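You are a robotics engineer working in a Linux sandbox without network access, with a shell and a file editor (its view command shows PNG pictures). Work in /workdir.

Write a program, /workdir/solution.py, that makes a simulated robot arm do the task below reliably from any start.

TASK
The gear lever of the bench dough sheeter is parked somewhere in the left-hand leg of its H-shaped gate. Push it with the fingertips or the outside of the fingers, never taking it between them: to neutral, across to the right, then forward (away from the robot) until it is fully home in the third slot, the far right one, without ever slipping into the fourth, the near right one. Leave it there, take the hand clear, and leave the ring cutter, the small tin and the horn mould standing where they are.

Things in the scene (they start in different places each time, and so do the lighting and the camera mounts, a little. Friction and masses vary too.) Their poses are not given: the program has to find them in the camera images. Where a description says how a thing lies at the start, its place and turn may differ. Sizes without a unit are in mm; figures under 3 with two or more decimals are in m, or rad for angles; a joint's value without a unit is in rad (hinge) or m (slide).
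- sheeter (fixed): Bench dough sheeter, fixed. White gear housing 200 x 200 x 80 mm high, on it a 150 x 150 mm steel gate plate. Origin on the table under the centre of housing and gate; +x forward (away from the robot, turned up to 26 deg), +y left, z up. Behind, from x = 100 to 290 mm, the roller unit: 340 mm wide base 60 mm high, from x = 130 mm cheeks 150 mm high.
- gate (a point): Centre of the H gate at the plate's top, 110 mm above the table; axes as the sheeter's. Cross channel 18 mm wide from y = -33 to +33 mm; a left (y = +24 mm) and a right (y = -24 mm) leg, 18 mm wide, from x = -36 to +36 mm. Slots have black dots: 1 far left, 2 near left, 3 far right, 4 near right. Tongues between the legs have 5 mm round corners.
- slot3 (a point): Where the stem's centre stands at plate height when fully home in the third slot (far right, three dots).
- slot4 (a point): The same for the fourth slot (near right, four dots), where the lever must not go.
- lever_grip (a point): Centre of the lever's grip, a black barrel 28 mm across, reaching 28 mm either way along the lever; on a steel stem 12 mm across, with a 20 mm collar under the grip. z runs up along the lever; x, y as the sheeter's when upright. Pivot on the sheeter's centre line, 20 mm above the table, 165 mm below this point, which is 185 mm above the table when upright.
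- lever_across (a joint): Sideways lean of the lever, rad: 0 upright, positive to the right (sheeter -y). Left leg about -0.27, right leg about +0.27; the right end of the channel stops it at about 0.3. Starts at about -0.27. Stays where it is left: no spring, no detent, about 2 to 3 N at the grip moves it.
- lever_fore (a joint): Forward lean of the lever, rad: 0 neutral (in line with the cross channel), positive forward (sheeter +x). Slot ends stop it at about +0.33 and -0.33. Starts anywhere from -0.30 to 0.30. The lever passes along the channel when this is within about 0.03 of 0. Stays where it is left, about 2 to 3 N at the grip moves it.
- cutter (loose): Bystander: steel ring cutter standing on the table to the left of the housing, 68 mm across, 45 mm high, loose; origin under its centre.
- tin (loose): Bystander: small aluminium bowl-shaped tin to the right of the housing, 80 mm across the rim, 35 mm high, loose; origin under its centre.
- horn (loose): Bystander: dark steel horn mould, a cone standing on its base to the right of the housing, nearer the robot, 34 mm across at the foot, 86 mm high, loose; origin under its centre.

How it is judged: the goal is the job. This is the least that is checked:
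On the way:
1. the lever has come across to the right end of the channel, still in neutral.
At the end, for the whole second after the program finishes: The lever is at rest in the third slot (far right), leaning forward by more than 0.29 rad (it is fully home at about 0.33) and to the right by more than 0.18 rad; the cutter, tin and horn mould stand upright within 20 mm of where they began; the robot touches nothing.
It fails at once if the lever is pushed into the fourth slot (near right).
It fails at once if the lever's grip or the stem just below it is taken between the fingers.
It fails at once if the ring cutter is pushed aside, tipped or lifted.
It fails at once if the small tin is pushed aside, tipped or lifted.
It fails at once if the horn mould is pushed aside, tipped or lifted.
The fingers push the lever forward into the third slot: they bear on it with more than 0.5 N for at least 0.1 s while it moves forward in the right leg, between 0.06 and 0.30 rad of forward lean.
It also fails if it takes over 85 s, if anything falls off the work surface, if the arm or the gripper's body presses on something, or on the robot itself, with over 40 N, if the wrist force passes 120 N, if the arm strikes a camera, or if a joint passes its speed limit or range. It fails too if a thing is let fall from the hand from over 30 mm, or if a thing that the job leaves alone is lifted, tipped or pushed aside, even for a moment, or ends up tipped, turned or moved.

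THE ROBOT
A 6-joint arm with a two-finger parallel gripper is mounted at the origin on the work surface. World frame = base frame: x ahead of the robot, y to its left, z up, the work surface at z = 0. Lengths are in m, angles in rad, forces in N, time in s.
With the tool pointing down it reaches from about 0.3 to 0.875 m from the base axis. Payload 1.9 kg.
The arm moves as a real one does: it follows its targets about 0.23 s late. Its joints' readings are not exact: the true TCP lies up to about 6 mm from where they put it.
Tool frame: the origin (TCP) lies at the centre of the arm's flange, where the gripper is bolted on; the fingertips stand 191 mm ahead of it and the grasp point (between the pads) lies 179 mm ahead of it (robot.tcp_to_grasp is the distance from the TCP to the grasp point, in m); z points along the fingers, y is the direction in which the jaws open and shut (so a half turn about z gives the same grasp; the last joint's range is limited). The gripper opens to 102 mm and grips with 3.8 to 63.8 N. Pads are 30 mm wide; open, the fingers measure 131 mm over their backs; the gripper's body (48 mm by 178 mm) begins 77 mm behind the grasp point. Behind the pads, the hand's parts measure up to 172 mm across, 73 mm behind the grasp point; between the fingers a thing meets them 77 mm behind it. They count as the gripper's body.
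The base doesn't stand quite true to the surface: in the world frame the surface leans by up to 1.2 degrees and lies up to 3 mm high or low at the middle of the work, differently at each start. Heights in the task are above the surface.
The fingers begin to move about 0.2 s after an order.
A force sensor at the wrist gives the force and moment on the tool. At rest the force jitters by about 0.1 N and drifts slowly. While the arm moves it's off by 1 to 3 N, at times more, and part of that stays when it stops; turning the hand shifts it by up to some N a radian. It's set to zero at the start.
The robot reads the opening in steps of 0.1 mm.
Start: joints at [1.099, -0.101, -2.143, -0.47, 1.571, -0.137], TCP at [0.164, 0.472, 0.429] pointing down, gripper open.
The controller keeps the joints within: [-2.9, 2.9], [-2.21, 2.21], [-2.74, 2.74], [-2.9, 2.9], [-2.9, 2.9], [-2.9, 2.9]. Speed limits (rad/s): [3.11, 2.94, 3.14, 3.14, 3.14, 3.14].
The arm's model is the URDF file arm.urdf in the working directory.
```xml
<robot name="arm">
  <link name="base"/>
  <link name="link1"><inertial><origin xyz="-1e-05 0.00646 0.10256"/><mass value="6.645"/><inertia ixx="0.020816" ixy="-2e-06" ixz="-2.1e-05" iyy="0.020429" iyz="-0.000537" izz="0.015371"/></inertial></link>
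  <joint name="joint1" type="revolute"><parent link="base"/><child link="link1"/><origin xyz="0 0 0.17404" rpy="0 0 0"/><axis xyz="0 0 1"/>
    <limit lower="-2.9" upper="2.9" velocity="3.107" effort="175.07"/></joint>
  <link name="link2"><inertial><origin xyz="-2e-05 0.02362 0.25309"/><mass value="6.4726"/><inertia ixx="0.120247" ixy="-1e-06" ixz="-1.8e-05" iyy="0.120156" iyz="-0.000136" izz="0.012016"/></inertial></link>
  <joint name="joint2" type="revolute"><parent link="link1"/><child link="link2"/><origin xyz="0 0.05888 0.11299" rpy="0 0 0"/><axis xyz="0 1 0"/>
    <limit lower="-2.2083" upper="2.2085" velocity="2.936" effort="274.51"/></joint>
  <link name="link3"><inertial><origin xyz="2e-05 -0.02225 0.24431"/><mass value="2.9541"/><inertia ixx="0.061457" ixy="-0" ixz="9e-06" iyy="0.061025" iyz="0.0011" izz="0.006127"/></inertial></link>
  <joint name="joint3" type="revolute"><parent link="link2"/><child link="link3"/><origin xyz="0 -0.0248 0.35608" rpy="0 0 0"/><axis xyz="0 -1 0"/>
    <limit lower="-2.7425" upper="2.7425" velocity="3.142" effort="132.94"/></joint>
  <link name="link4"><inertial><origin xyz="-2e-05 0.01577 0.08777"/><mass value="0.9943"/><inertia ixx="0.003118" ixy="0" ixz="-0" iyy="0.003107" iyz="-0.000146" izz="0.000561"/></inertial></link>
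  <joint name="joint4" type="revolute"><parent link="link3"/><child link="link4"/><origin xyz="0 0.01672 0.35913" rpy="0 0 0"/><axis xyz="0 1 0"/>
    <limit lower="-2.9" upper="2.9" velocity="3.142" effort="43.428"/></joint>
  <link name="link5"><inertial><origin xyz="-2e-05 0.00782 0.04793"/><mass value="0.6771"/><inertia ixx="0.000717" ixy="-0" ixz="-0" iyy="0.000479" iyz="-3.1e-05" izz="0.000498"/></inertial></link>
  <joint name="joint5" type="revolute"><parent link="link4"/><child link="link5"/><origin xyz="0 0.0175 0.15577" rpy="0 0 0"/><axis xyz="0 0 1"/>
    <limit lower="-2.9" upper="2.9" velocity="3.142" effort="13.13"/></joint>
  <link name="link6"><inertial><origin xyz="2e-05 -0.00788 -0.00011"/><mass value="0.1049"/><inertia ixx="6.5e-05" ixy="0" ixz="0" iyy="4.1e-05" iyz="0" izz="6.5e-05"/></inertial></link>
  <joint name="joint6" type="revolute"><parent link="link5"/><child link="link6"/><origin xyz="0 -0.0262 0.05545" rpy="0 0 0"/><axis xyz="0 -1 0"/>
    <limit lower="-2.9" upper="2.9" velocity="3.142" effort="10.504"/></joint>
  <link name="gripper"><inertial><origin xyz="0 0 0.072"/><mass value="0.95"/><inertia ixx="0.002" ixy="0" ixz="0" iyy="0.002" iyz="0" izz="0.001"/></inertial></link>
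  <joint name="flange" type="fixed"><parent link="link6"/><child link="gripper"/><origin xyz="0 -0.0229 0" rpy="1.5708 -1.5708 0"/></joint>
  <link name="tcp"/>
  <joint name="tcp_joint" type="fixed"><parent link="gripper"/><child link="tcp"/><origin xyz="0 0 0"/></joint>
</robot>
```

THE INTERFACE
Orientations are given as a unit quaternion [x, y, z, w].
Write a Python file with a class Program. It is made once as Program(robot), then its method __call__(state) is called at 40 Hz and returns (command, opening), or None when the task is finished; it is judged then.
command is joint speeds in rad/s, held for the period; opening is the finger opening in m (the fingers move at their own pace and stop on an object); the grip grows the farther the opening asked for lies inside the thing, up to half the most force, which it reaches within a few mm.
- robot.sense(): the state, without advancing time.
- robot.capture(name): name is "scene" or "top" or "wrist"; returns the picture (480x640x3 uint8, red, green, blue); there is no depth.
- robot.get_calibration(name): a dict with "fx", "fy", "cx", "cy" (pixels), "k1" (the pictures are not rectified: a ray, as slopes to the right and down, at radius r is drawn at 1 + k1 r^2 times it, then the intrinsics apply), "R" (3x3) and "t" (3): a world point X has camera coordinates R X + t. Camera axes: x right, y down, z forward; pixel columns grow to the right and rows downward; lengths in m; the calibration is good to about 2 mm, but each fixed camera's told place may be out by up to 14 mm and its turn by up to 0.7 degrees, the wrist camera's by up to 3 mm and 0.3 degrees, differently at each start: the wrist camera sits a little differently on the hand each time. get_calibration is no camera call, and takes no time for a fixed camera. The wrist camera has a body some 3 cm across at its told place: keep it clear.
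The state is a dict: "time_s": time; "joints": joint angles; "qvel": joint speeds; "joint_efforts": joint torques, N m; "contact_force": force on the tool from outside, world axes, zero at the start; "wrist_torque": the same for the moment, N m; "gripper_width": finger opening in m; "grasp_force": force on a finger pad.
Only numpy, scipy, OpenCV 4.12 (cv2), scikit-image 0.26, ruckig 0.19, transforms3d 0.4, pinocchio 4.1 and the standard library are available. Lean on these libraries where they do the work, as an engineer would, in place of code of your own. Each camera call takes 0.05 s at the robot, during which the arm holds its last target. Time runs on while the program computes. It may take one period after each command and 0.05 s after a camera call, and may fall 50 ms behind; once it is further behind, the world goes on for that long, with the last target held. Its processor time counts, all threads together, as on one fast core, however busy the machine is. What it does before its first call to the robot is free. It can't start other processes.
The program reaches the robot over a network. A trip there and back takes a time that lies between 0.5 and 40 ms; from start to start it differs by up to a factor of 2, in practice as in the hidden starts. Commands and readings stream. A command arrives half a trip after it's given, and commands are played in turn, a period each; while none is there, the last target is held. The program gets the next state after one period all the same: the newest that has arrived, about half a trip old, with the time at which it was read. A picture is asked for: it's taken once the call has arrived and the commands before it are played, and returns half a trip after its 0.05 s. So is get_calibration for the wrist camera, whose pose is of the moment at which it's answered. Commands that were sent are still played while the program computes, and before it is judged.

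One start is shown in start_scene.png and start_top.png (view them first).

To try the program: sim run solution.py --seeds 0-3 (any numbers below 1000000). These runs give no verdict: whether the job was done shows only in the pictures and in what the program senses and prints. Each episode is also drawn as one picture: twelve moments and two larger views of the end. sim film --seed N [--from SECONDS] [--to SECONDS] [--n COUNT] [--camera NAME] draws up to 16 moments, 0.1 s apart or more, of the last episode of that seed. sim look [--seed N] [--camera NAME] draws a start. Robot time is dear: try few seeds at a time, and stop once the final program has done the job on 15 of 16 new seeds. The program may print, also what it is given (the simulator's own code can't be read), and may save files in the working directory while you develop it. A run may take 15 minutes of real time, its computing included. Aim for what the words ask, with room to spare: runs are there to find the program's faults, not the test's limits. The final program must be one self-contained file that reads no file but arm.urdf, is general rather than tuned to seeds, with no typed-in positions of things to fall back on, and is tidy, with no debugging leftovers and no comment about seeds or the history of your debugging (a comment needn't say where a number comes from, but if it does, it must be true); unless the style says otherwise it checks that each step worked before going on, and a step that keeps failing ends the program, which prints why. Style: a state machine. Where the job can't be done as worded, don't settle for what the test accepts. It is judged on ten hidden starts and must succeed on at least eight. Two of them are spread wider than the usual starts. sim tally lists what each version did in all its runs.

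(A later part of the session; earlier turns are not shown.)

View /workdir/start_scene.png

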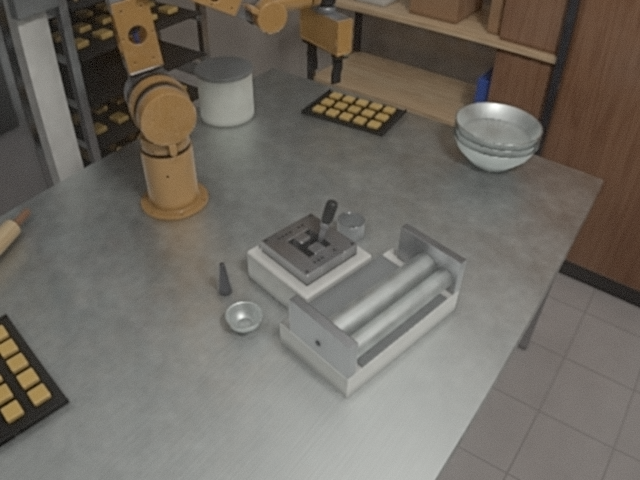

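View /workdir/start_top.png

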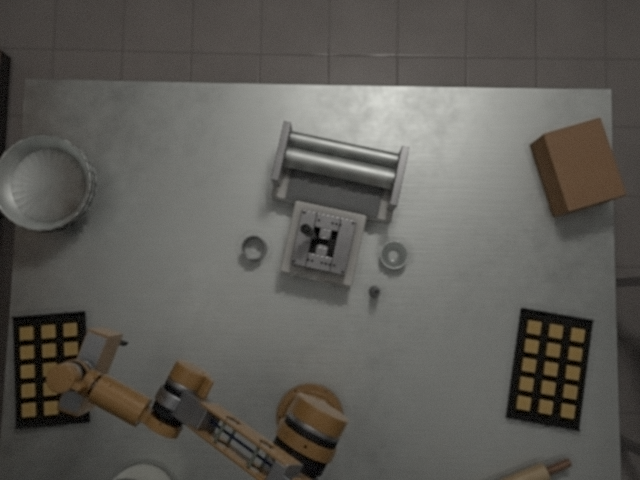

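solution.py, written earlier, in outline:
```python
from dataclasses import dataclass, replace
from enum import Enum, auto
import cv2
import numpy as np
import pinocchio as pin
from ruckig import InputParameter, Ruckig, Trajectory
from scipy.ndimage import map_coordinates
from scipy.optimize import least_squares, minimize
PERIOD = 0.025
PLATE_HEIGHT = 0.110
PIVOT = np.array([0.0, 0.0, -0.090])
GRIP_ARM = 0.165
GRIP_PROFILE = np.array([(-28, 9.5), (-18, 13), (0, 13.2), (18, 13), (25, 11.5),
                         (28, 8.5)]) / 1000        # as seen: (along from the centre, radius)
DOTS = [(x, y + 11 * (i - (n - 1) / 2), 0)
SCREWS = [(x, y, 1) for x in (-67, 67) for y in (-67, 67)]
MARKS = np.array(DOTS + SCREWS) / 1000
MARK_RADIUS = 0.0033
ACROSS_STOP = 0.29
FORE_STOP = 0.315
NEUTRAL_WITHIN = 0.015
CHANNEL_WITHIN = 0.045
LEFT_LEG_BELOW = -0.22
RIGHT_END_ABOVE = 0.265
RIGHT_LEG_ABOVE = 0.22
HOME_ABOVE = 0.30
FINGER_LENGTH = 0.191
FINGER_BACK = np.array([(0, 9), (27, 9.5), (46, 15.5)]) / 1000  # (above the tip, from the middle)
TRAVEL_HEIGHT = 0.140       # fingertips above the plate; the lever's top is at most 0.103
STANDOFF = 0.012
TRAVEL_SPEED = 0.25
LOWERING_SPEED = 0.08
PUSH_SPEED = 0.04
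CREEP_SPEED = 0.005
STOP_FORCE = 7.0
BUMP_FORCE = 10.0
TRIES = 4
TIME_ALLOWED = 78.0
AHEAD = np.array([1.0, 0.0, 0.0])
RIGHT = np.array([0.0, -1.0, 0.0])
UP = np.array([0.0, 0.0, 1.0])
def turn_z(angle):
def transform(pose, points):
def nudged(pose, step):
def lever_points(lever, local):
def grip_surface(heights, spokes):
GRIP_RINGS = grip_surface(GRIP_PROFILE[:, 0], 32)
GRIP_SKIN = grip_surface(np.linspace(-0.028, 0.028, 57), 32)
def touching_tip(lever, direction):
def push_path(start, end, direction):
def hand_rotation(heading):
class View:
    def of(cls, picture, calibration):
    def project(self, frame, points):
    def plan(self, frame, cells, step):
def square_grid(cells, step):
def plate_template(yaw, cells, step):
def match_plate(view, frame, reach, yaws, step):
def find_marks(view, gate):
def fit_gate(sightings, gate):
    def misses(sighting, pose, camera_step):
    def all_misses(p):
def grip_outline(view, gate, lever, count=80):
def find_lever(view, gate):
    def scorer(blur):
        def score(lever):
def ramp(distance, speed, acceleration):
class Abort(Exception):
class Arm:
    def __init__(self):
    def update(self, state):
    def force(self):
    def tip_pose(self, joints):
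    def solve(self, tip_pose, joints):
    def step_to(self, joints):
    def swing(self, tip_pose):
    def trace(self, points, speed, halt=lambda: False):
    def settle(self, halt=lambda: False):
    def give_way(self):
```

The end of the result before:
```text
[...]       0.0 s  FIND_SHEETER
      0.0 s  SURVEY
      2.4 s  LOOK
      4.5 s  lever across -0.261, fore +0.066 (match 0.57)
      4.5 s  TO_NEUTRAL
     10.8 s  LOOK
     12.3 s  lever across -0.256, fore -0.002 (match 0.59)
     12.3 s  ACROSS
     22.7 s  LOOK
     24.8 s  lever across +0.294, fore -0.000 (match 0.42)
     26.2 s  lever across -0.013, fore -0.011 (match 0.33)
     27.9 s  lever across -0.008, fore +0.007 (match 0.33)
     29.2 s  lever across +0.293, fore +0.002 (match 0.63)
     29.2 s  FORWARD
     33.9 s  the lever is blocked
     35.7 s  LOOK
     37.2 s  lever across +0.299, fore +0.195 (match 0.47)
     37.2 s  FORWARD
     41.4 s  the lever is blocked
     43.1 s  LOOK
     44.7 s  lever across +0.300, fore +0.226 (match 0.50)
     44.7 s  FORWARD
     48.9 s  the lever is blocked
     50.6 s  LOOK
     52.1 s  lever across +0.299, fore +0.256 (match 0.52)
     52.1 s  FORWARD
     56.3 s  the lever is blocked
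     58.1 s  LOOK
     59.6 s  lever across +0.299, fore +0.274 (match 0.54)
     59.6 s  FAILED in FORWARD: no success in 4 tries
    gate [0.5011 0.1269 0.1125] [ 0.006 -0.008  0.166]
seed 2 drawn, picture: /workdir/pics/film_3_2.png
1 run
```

```bash
cd /workdir/dev; cat > tr.py <<'E'
import sys; sys.path.insert(0,'..')
from solution import *
import pickle
np.set_printoptions(precision=1,suppress=True,linewidth=170,floatmode='fixed')
d=pickle.load(open(sys.argv[1],'rb')); G=pin.SE3(d['gate']); A=Arm()
t0,t1,k=float(sys.argv[2]),float(sys.argv[3]),int(sys.argv[4])
for st,q in d['log'][::k]:
    if t0<st['time_s']<t1:
        p=(G.inverse()*A.tip_pose(st['joints'])).translation*1000; pt=(G.inverse()*A.tip_pose(q)).translation*1000
        print('%.2f'%st['time_s'],p,pt-p,'F',st['contact_force']@G.rotation,'%.1f %.1f'%(st['grasp_force'],st['gripper_width']*1000))
E
python3 tr.py run_501_126.pkl 6 22.5 6;echo; python3 tr.py run_501_126.pkl 31 35 3; python3 -c "
import pickle,cv2,numpy as np
o=pickle.load(open('run_501_126.pkl','rb'))['pics']
ims=[a[1][...,::-1] for a in o[3:9]]
cv2.imwrite('m.png',np.vstack([np.hstack(ims[i:i+3]) for i in (0,3)]))"
```

View /workdir/dev/m.png

View /workdir/pics/film_3_2.png

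```text
6.15 [ 47.5  42.8 139.8] [-0.5  1.0 -0.9] F [ 0.2  0.5 -0.0] 0.0 0.4
6.30 [ 47.5  43.4 139.6] [-0.5  0.4 -1.8] F [ 0.4  0.2 -0.1] 0.0 0.4
6.45 [ 47.9  43.7 139.6] [ -0.9   0.1 -11.7] F [0.3 0.2 0.3] 0.0 0.4
6.60 [ 48.4  43.8 135.1] [ -1.5  -0.1 -19.2] F [-0.1 -0.2  0.2] 0.0 0.4
6.75 [ 47.6  43.7 123.9] [ -0.8  -0.1 -20.0] F [0.9 0.6 0.1] 0.0 0.4
6.90 [ 47.5  43.7 112.2] [ -0.7  -0.1 -20.3] F [0.0 0.3 0.4] 0.0 0.4
7.05 [ 47.4  43.7 100.5] [ -0.7  -0.1 -20.6] F [0.3 0.8 0.1] 0.0 0.4
7.20 [47.4 43.6 88.6] [ -0.8  -0.1 -20.5] F [0.3 0.2 0.2] 0.0 0.4
7.35 [47.3 43.6 76.8] [ -0.7  -0.1 -12.9] F [-0.3  0.7 -0.1] 0.0 0.4
7.50 [46.8 43.5 67.8] [-0.2 -0.0 -4.0] F [ 0.3  0.4 -0.3] 0.0 0.4
7.65 [47.2 43.5 65.7] [-0.6 -0.0 -1.8] F [0.1 0.3 0.1] 0.0 0.4
7.80 [47.4 43.6 65.3] [-0.7 -0.0 -1.4] F [0.1 0.4 0.1] 0.0 0.4
7.95 [47.3 43.5 64.8] [-2.5 -0.0 -1.0] F [0.1 0.4 0.1] 0.0 0.4
8.10 [46.3 43.5 64.0] [-7.5 -0.0 -0.0] F [0.7 0.3 0.7] 0.0 0.4
8.25 [42.3 43.4 63.6] [-9.5  0.1  0.5] F [ 0.4  0.6 -0.1] 0.0 0.4
8.40 [37.2 43.5 64.5] [-10.4   0.0  -0.2] F [0.6 0.4 0.0] 0.0 0.4
8.55 [31.8 43.6 65.2] [-9.1  0.0 -0.8] F [2.7 0.8 0.2] 1.0 0.4
8.70 [26.8 43.6 65.6] [-4.2 -0.1 -1.3] F [2.4 0.9 1.4] 1.1 0.4
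8.85 [24.4 43.6 65.5] [-1.8 -0.1 -1.1] F [2.3 0.9 1.7] 1.0 0.4
9.00 [23.6 43.6 64.9] [-0.9 -0.0 -0.5] F [2.4 0.8 1.7] 1.0 0.4
9.15 [23.3 43.6 64.8] [ 1.3 -0.0 -0.5] F [2.5 0.6 1.6] 1.0 0.4
9.30 [23.6 43.6 64.9] [ 9.3 -0.0 -0.6] F [1.6 0.3 0.3] 0.7 0.4
9.45 [28.5 43.8 64.8] [ 6.1 -0.2 -0.5] F [0.4 0.4 0.2] 0.0 0.4
9.60 [32.8 43.9 64.0] [ 1.9 -0.3  5.8] F [ 0.3  0.1 -0.2] 0.0 0.4
9.75 [33.8 43.9 65.8] [ 1.0 -0.2 26.1] F [ 0.4  0.1 -0.7] 0.0 0.4
9.90 [34.3 44.0 78.5] [ 0.6 -0.2 42.1] F [ 0.1  0.0 -0.7] 0.0 0.4
10.05 [ 35.6  44.2 102.9] [-0.6 -0.3 34.0] F [0.4 0.5 0.8] 0.0 0.4
10.20 [ 36.5  44.4 125.9] [-1.5 -0.5 13.1] F [-0.3 -0.1  0.6] 0.0 0.4
10.35 [ 36.1  44.3 136.1] [-1.1 -0.4  2.9] F [0.2 0.4 0.2] 0.0 0.4
10.50 [ 35.3  44.0 137.5] [-0.3 -0.1  1.5] F [ 0.1  0.4 -0.1] 0.0 0.4
10.65 [ 35.3  43.9 138.4] [-0.3 -0.0  0.6] F [ 0.4  0.4 -0.3] 0.0 0.4
10.80 [ 35.4  43.9 139.1] [-0.5 -0.8 -0.0] F [ 0.2  0.4 -0.0] 0.0 0.4
10.95 [ 35.4  43.5 139.4] [ -4.2 -18.6   0.1] F [ 0.3  0.5 -0.2] 0.0 0.4
11.10 [ 34.1  35.2 140.1] [-15.3 -56.6   0.3] F [-0.4  1.8  0.1] 0.0 0.4
11.25 [ 26.9   5.5 140.3] [-28.0 -79.2   0.2] F [-0.1  1.3 -0.1] 0.0 0.4
11.40 [ 12.9 -40.7 141.5] [-28.8 -63.0  -1.5] F [ 0.2 -0.6  0.8] 0.0 0.4
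11.55 [ -3.4 -81.6 142.3] [-15.7 -28.2  -2.4] F [ 0.2 -0.7  0.5] 0.0 0.4
11.70 [ -13.6 -102.4  142.1] [-5.6 -7.3 -2.3] F [-0.0  0.0  0.1] 0.0 0.4
11.85 [ -17.0 -107.3  140.8] [-2.1 -2.4 -0.9] F [0.3 0.0 0.2] 0.0 0.4
12.00 [ -18.1 -108.3  140.2] [-1.1 -1.5 -0.3] F [0.3 0.4 0.2] 0.0 0.4
12.15 [ -18.4 -109.0  140.3] [-0.7 -0.8 -0.4] F [ 0.4  0.6 -0.0] 0.0 0.4
12.57 [ -18.7 -109.8  140.4] [-0.4  0.1 -0.5] F [ 0.4  0.4 -0.1] 0.0 0.4
12.72 [ -18.7 -109.8  140.4] [ 0.9  4.7 -0.6] F [0.4 0.4 0.1] 0.0 0.4
12.87 [ -18.5 -108.5  140.4] [ 4.8 18.3 -0.5] F [0.2 0.8 0.5] 0.0 0.4
13.02 [-16.4 -99.8 140.2] [ 8.4 34.7 -0.4] F [ 0.1 -0.0  0.2] 0.0 0.4
13.17 [-11.8 -81.8 140.1] [ 8.9 45.5 -0.3] F [ 0.8 -0.3  0.2] 0.0 0.4
13.32 [ -6.7 -56.4 139.8] [ 7.1 49.6 -0.2] F [ 0.9  0.6 -0.2] 0.0 0.4
13.47 [ -2.5 -28.0 139.5] [ 4.6 51.1 -0.0] F [ 0.4 -0.4  0.6] 0.0 0.4
13.62 [  0.4   1.3 139.4] [ 1.6 50.7 -0.1] F [-0.4 -2.0  1.1] 0.0 0.4
13.77 [  1.6  30.6 139.1] [-0.5 41.3 -0.1] F [-0.7 -0.2 -0.4] 0.0 0.4
13.92 [  1.2  55.7 138.8] [-0.8 24.8  0.1] F [-0.4  0.1  0.6] 0.0 0.4
14.07 [  0.3  71.7 138.6] [0.1 9.5 0.3] F [-0.4 -0.4  0.3] 0.0 0.4
14.22 [ -0.2  78.3 138.6] [0.5 2.9 0.3] F [-1.3 -0.3 -0.3] 0.0 0.4
14.37 [  0.3  80.0 139.2] [ 0.0  1.2 -0.2] F [-0.8 -0.6 -0.1] 0.0 0.4
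14.52 [  0.6  80.6 139.4] [-0.3  0.6 -0.4] F [-1.0 -0.6 -0.2] 0.0 0.4
14.67 [  0.7  81.0 139.4] [-0.4  0.3 -0.5] F [-0.7 -0.4  0.2] 0.0 0.4
14.82 [  0.8  81.1 139.5] [-0.4  0.1 -4.0] F [-1.0 -0.6 -0.1] 0.0 0.4
14.97 [  1.7  81.3 139.3] [ -1.5  -0.2 -15.4] F [-1.3 -0.6  0.7] 0.0 0.4
15.12 [  1.4  81.3 131.6] [ -1.2  -0.2 -19.7] F [-1.4 -0.3  0.7] 0.0 0.4
15.27 [  0.8  81.2 120.0] [ -0.7  -0.2 -20.1] F [-1.5 -0.4  0.0] 0.0 0.4
15.42 [  0.8  81.1 108.3] [ -0.7  -0.2 -20.4] F [-0.6 -0.7  0.4] 0.0 0.4
15.57 [ 0.7 81.1 96.6] [ -0.8  -0.2 -20.7] F [-1.1 -0.2  0.6] 0.0 0.4
15.72 [ 0.7 81.0 84.7] [ -0.8  -0.2 -19.0] F [-0.4 -0.3  0.3] 0.0 0.4
15.87 [ 0.4 80.9 73.2] [-0.5 -0.1 -8.8] F [-1.0 -0.3  0.2] 0.0 0.4
16.02 [ 0.2 80.9 67.0] [-0.3 -0.0 -2.5] F [-0.9 -0.8  0.2] 0.0 0.4
16.17 [ 0.6 80.9 66.1] [-0.7 -0.1 -1.7] F [-1.1 -0.5  0.1] 0.0 0.4
16.32 [ 0.6 80.9 65.7] [-0.7 -0.1 -1.3] F [-0.9 -0.5  0.2] 0.0 0.4
16.47 [ 0.5 80.9 65.3] [-0.6 -3.9 -0.8] F [-0.9 -0.6  0.1] 0.0 0.4
16.62 [ 0.2 80.1 64.7] [-0.3 -9.1 -0.2] F [-1.1  0.0 -0.1] 0.0 0.4
16.77 [ 0.1 75.2 64.4] [ -0.2 -10.2   0.9] F [-1.4 -0.5  0.1] 0.0 0.4
16.92 [ 0.6 69.3 65.3] [ -0.6 -10.1   1.1] F [-1.1  1.7  1.3] 1.3 0.4
17.07 [ 1.1 63.7 66.9] [ -1.1 -10.4   0.7] F [-1.6  3.1  2.2] 1.5 0.4
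17.22 [ 1.0 57.7 67.9] [ -0.9 -10.4   0.5] F [-1.5  2.8  2.1] 1.4 0.4
17.37 [ 0.8 51.7 68.7] [ -0.8 -10.3   0.4] F [-0.9  3.0  2.1] 1.3 0.4
17.52 [ 0.7 45.6 69.2] [ -0.6 -10.2   0.5] F [-0.9  2.3  2.0] 1.3 0.4
17.67 [ 0.7 39.6 69.9] [ -0.6 -10.1   0.1] F [-1.3  2.1  1.9] 1.2 0.4
17.82 [ 0.7 33.6 70.3] [ -0.5 -10.1  -0.1] F [-0.7  1.9  2.0] 1.1 0.4
17.97 [ 0.7 27.6 70.5] [ -0.5 -10.1  -0.3] F [-1.1  1.9  1.8] 1.1 0.4
18.12 [ 0.7 21.6 70.6] [ -0.5 -10.1  -0.9] F [-0.7  2.1  2.1] 1.2 0.4
18.27 [ 0.6 15.6 70.3] [ -0.3 -10.1  -0.9] F [-0.7  2.0  2.0] 1.1 0.4
18.42 [ 0.4  9.6 69.9] [ -0.2 -10.1  -1.3] F [-0.9  1.8  2.0] 1.1 0.4
18.57 [ 0.6  3.6 69.4] [ -0.3 -10.0  -1.8] F [-1.0  2.1  1.7] 1.1 0.4
18.72 [ 0.8 -2.3 69.0] [-0.4 -9.8 -3.0] F [-1.0  1.6  2.0] 1.1 0.4
18.87 [ 0.9 -8.2 68.1] [-0.6 -9.2 -4.3] F [-1.0  1.3  1.8] 1.0 0.4
19.02 [  0.9 -13.7  65.9] [-0.5 -4.5 -2.4] F [-0.9  1.2  1.5] 1.0 0.4
19.17 [  0.9 -17.1  64.4] [-0.5 -1.2 -1.0] F [-1.0  1.2  2.2] 1.0 0.4
19.32 [  0.9 -17.9  64.2] [-0.5 -0.4 -0.7] F [-0.9  1.2  2.2] 1.0 0.4
19.47 [  0.9 -18.1  64.1] [-0.5 -0.7 -0.7] F [-0.9  1.2  2.1] 1.0 0.4
19.62 [  0.9 -18.4  64.0] [-0.5 -1.1 -0.6] F [-1.2  1.1  2.0] 1.0 0.4
19.77 [  0.9 -19.0  63.9] [-0.5 -1.2 -0.5] F [-0.8  1.2  1.8] 1.0 0.4
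19.92 [  0.8 -19.8  63.9] [-0.4 -1.2 -0.4] F [-1.0  1.4  1.1] 0.9 0.4
20.07 [  0.8 -20.5  63.8] [-0.4 -1.2 -0.3] F [-0.8  1.4  0.7] 0.9 0.4
20.22 [  0.8 -21.2  63.7] [-0.4 -1.3 -0.3] F [-0.9  1.5 -0.0] 0.9 0.4
20.37 [  0.7 -21.9  63.7] [-0.4 -1.3 -0.2] F [-0.9  1.6 -0.7] 0.8 0.4
20.52 [  0.7 -22.6  63.6] [-0.3 -1.3 -0.2] F [-0.9  1.9 -1.0] 1.0 0.4
20.67 [  0.7 -23.2  63.6] [-0.3 -1.5 -0.1] F [-0.7  3.2 -1.4] 1.5 0.4
20.82 [  0.7 -23.7  63.5] [-0.3 -1.8 -0.1] F [-0.8  5.2 -2.0] 2.3 0.4
20.97 [  0.7 -24.0  63.5] [0.0 0.0 0.0] F [-0.5  6.6 -2.2] 3.1 0.4
21.12 [  0.7 -24.1  63.4] [-0.0  3.4  0.0] F [-0.7  7.0 -2.1] 3.1 0.4
21.27 [  0.7 -23.5  63.5] [-0.0 10.7 -0.1] F [-0.7  2.6 -0.9] 1.2 0.4
21.42 [  0.7 -18.9  63.8] [-0.1  6.9 -0.2] F [-0.9 -0.3 -0.0] 0.0 0.4
21.57 [  1.1 -14.2  64.1] [-0.4  2.2  7.4] F [-1.2 -0.6 -0.2] 0.0 0.4
21.72 [  0.8 -12.7  66.4] [ 0.1  0.9 29.6] F [-1.6 -0.8 -0.2] 0.0 0.4
21.87 [  1.0 -12.4  81.4] [ 0.0  0.7 42.9] F [-0.7 -1.5 -0.1] 0.0 0.4
22.02 [  2.4 -12.2 106.8] [-1.2  0.6 31.5] F [-0.4 -1.4  0.5] 0.0 0.4
22.17 [  3.1 -12.1 128.6] [-2.0  0.5 10.9] F [-1.3 -0.7  1.3] 0.0 0.4
22.32 [  2.4 -11.9 137.0] [-1.2  0.3  2.4] F [-0.9 -0.5  0.2] 0.0 0.4
22.47 [  1.5 -11.7 138.1] [-0.4  0.1  1.3] F [-1.0 -0.7 -0.3] 0.0 0.4

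31.07 [-33.3 -48.6 139.8] [-0.5 -0.1 -4.0] F [-1.8  0.7 -0.1] 0.0 0.4
31.14 [-33.5 -48.7 139.6] [-0.3 -0.1 -9.3] F [-1.7  0.7  0.1] 0.0 0.4
31.22 [-33.5 -48.7 138.7] [ -0.3  -0.0 -14.5] F [-1.8  0.5  0.3] 0.0 0.4
31.29 [-33.2 -48.8 136.3] [ -0.6   0.0 -18.0] F [-1.8  0.4  0.6] 0.0 0.4
31.37 [-33.3 -48.8 131.7] [ -0.5   0.0 -19.5] F [-1.8  0.5  0.7] 0.0 0.4
31.44 [-33.4 -48.8 126.1] [ -0.4   0.0 -19.8] F [-1.2  0.1  0.2] 0.0 0.4
31.52 [-33.5 -48.9 120.2] [ -0.4   0.1 -19.9] F [-1.8  0.7  0.0] 0.0 0.4
31.59 [-33.4 -48.9 114.4] [ -0.4   0.1 -20.1] F [-1.9  0.0 -0.3] 0.0 0.4
31.67 [-33.4 -49.0 108.6] [ -0.5   0.2 -20.4] F [-1.6  0.3  0.4] 0.0 0.4
31.74 [-33.3 -49.0 102.8] [ -0.6   0.2 -20.5] F [-1.4  0.1  0.2] 0.0 0.4
31.82 [-33.3 -49.1  96.9] [ -0.6   0.3 -20.7] F [-1.4  0.1  0.3] 0.0 0.4
31.89 [-33.2 -49.1  91.0] [ -0.6   0.3 -20.7] F [-1.8  0.9 -0.0] 0.0 0.4
31.97 [-33.2 -49.2  85.0] [ -0.7   0.3 -19.8] F [-2.1  0.9 -0.4] 0.0 0.4
32.04 [-33.2 -49.2  79.1] [ -0.7   0.4 -15.8] F [-2.1  0.8  0.3] 0.0 0.4
32.12 [-33.4 -49.2  73.3] [ -0.5   0.4 -10.2] F [-2.3  0.4 -0.5] 0.0 0.4
32.19 [-33.7 -49.2  68.7] [-0.2  0.4 -5.6] F [-1.5  1.1 -0.5] 0.0 0.4
32.27 [-33.7 -49.2  66.0] [-0.2  0.4 -2.9] F [-1.7  0.7 -0.1] 0.0 0.4
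32.34 [-33.5 -49.3  65.1] [-0.4  0.4 -2.0] F [-1.6  0.8  0.2] 0.0 0.4
32.42 [-33.2 -49.2  64.8] [-0.7  0.4 -1.7] F [-1.8  0.7  0.2] 0.0 0.4
32.49 [-33.1 -49.1  64.6] [-0.8  0.3 -1.5] F [-2.1  0.7  0.2] 0.0 0.4
32.57 [-33.1 -49.0  64.4] [-0.7  0.2 -1.3] F [-2.0  0.7  0.1] 0.0 0.4
32.64 [-33.2 -49.0  64.2] [-0.6  0.2 -1.1] F [-2.1  0.7 -0.0] 0.0 0.4
32.72 [-33.2 -48.9  64.0] [ 1.2  0.1 -0.9] F [-2.0  0.7  0.1] 0.0 0.4
32.79 [-33.2 -48.9  63.8] [ 4.2  0.1 -0.7] F [-1.9  0.6  0.3] 0.0 0.4
32.87 [-33.1 -48.8  63.3] [ 7.1  0.0 -0.2] F [-2.4  0.7 -0.0] 0.0 0.4
32.94 [-31.7 -48.8  63.2] [ 8.6 -0.0 -0.1] F [-2.3  0.5 -0.1] 0.0 0.4
33.02 [-29.1 -48.8  63.4] [ 9.1  0.0 -0.3] F [-2.0  0.7  0.1] 0.0 0.4
33.09 [-26.4 -48.9  63.4] [ 9.3  0.1 -0.4] F [-2.4  1.0 -0.2] 0.0 0.4
33.17 [-23.6 -48.9  63.3] [ 9.5  0.1 -0.5] F [-2.7  0.4  0.4] 0.3 0.4
33.24 [-20.7 -48.9  63.3] [ 9.7  0.2 -0.6] F [-4.5 -0.2  1.9] 1.2 0.4
33.32 [-17.7 -48.9  63.3] [ 9.7  0.3 -0.9] F [-4.5  0.5  1.9] 1.3 0.4
33.39 [-14.7 -48.9  63.4] [ 9.6  0.3 -1.2] F [-4.4  0.3  2.1] 1.3 0.4
33.47 [-11.7 -48.8  63.2] [ 9.6  0.4 -1.5] F [-4.1 -0.0  2.6] 1.3 0.4
33.54 [ -8.7 -48.7  63.0] [ 9.6  0.4 -1.6] F [-4.7  0.3  2.5] 1.3 0.4
33.62 [ -5.7 -48.7  62.8] [ 9.5  0.5 -1.8] F [-4.4 -0.0  2.3] 1.3 0.4
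33.69 [ -2.7 -48.6  62.4] [ 9.5  0.6 -2.1] F [-4.7 -0.0  2.5] 1.3 0.4
33.77 [  0.2 -48.5  62.1] [ 9.5  0.7 -2.3] F [-6.6 -1.3  4.4] 2.5 0.4
33.84 [  3.2 -48.7  61.7] [ 9.4  1.1 -2.6] F [-9.0 -2.1  6.4] 3.8 0.4
33.92 [  6.1 -48.8  61.4] [-2.0  0.1  0.3] F [-11.5  -3.2   8.4] 5.2 0.4
33.99 [  8.5 -48.9  61.0] [-4.8  0.1  0.6] F [-9.5 -3.0  9.3] 5.0 0.4
34.07 [  8.3 -48.5  60.7] [-7.4 -0.2  0.9] F [-2.0  0.4  0.6] 0.3 0.4
34.14 [  7.0 -48.2  61.1] [-10.5  -0.6   0.6] F [-1.7  0.7  0.4] 0.0 0.4
34.22 [  4.8 -47.8  61.6] [-11.8  -0.9   0.0] F [-1.4  0.9 -0.1] 0.0 0.4
34.29 [  1.6 -47.7  61.9] [-9.5 -1.1 -0.3] F [-1.3  0.6  0.4] 0.0 0.4
34.37 [ -1.7 -47.9  62.2] [-6.1 -0.9 -0.4] F [-2.3  1.1  0.4] 0.0 0.4
34.44 [ -4.1 -48.2  62.5] [-3.7 -0.6  1.2] F [-2.1  0.8  0.1] 0.0 0.4
34.52 [ -5.4 -48.5  62.8] [-2.4 -0.3  6.9] F [-1.7  0.8 -0.2] 0.0 0.4
34.59 [ -6.0 -48.7  63.5] [-1.8 -0.1 16.7] F [-1.7  1.1 -0.1] 0.0 0.4
34.67 [ -7.5 -48.6  64.8] [-0.3 -0.1 29.5] F [-1.8  0.8 -1.1] 0.0 0.4
34.74 [ -8.2 -48.6  69.8] [ 0.5 -0.1 39.7] F [-2.6  1.0 -1.5] 0.0 0.4
34.82 [ -7.9 -48.7  79.1] [ 0.1 -0.0 43.9] F [-1.6  0.6 -0.3] 0.0 0.4
34.89 [ -7.4 -48.7  91.4] [-0.4  0.0 41.4] F [-2.5  0.7  0.3] 0.0 0.4
34.97 [ -6.8 -48.8 104.8] [-1.0  0.1 33.1] F [-2.6  1.2 -0.1] 0.0 0.4
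```

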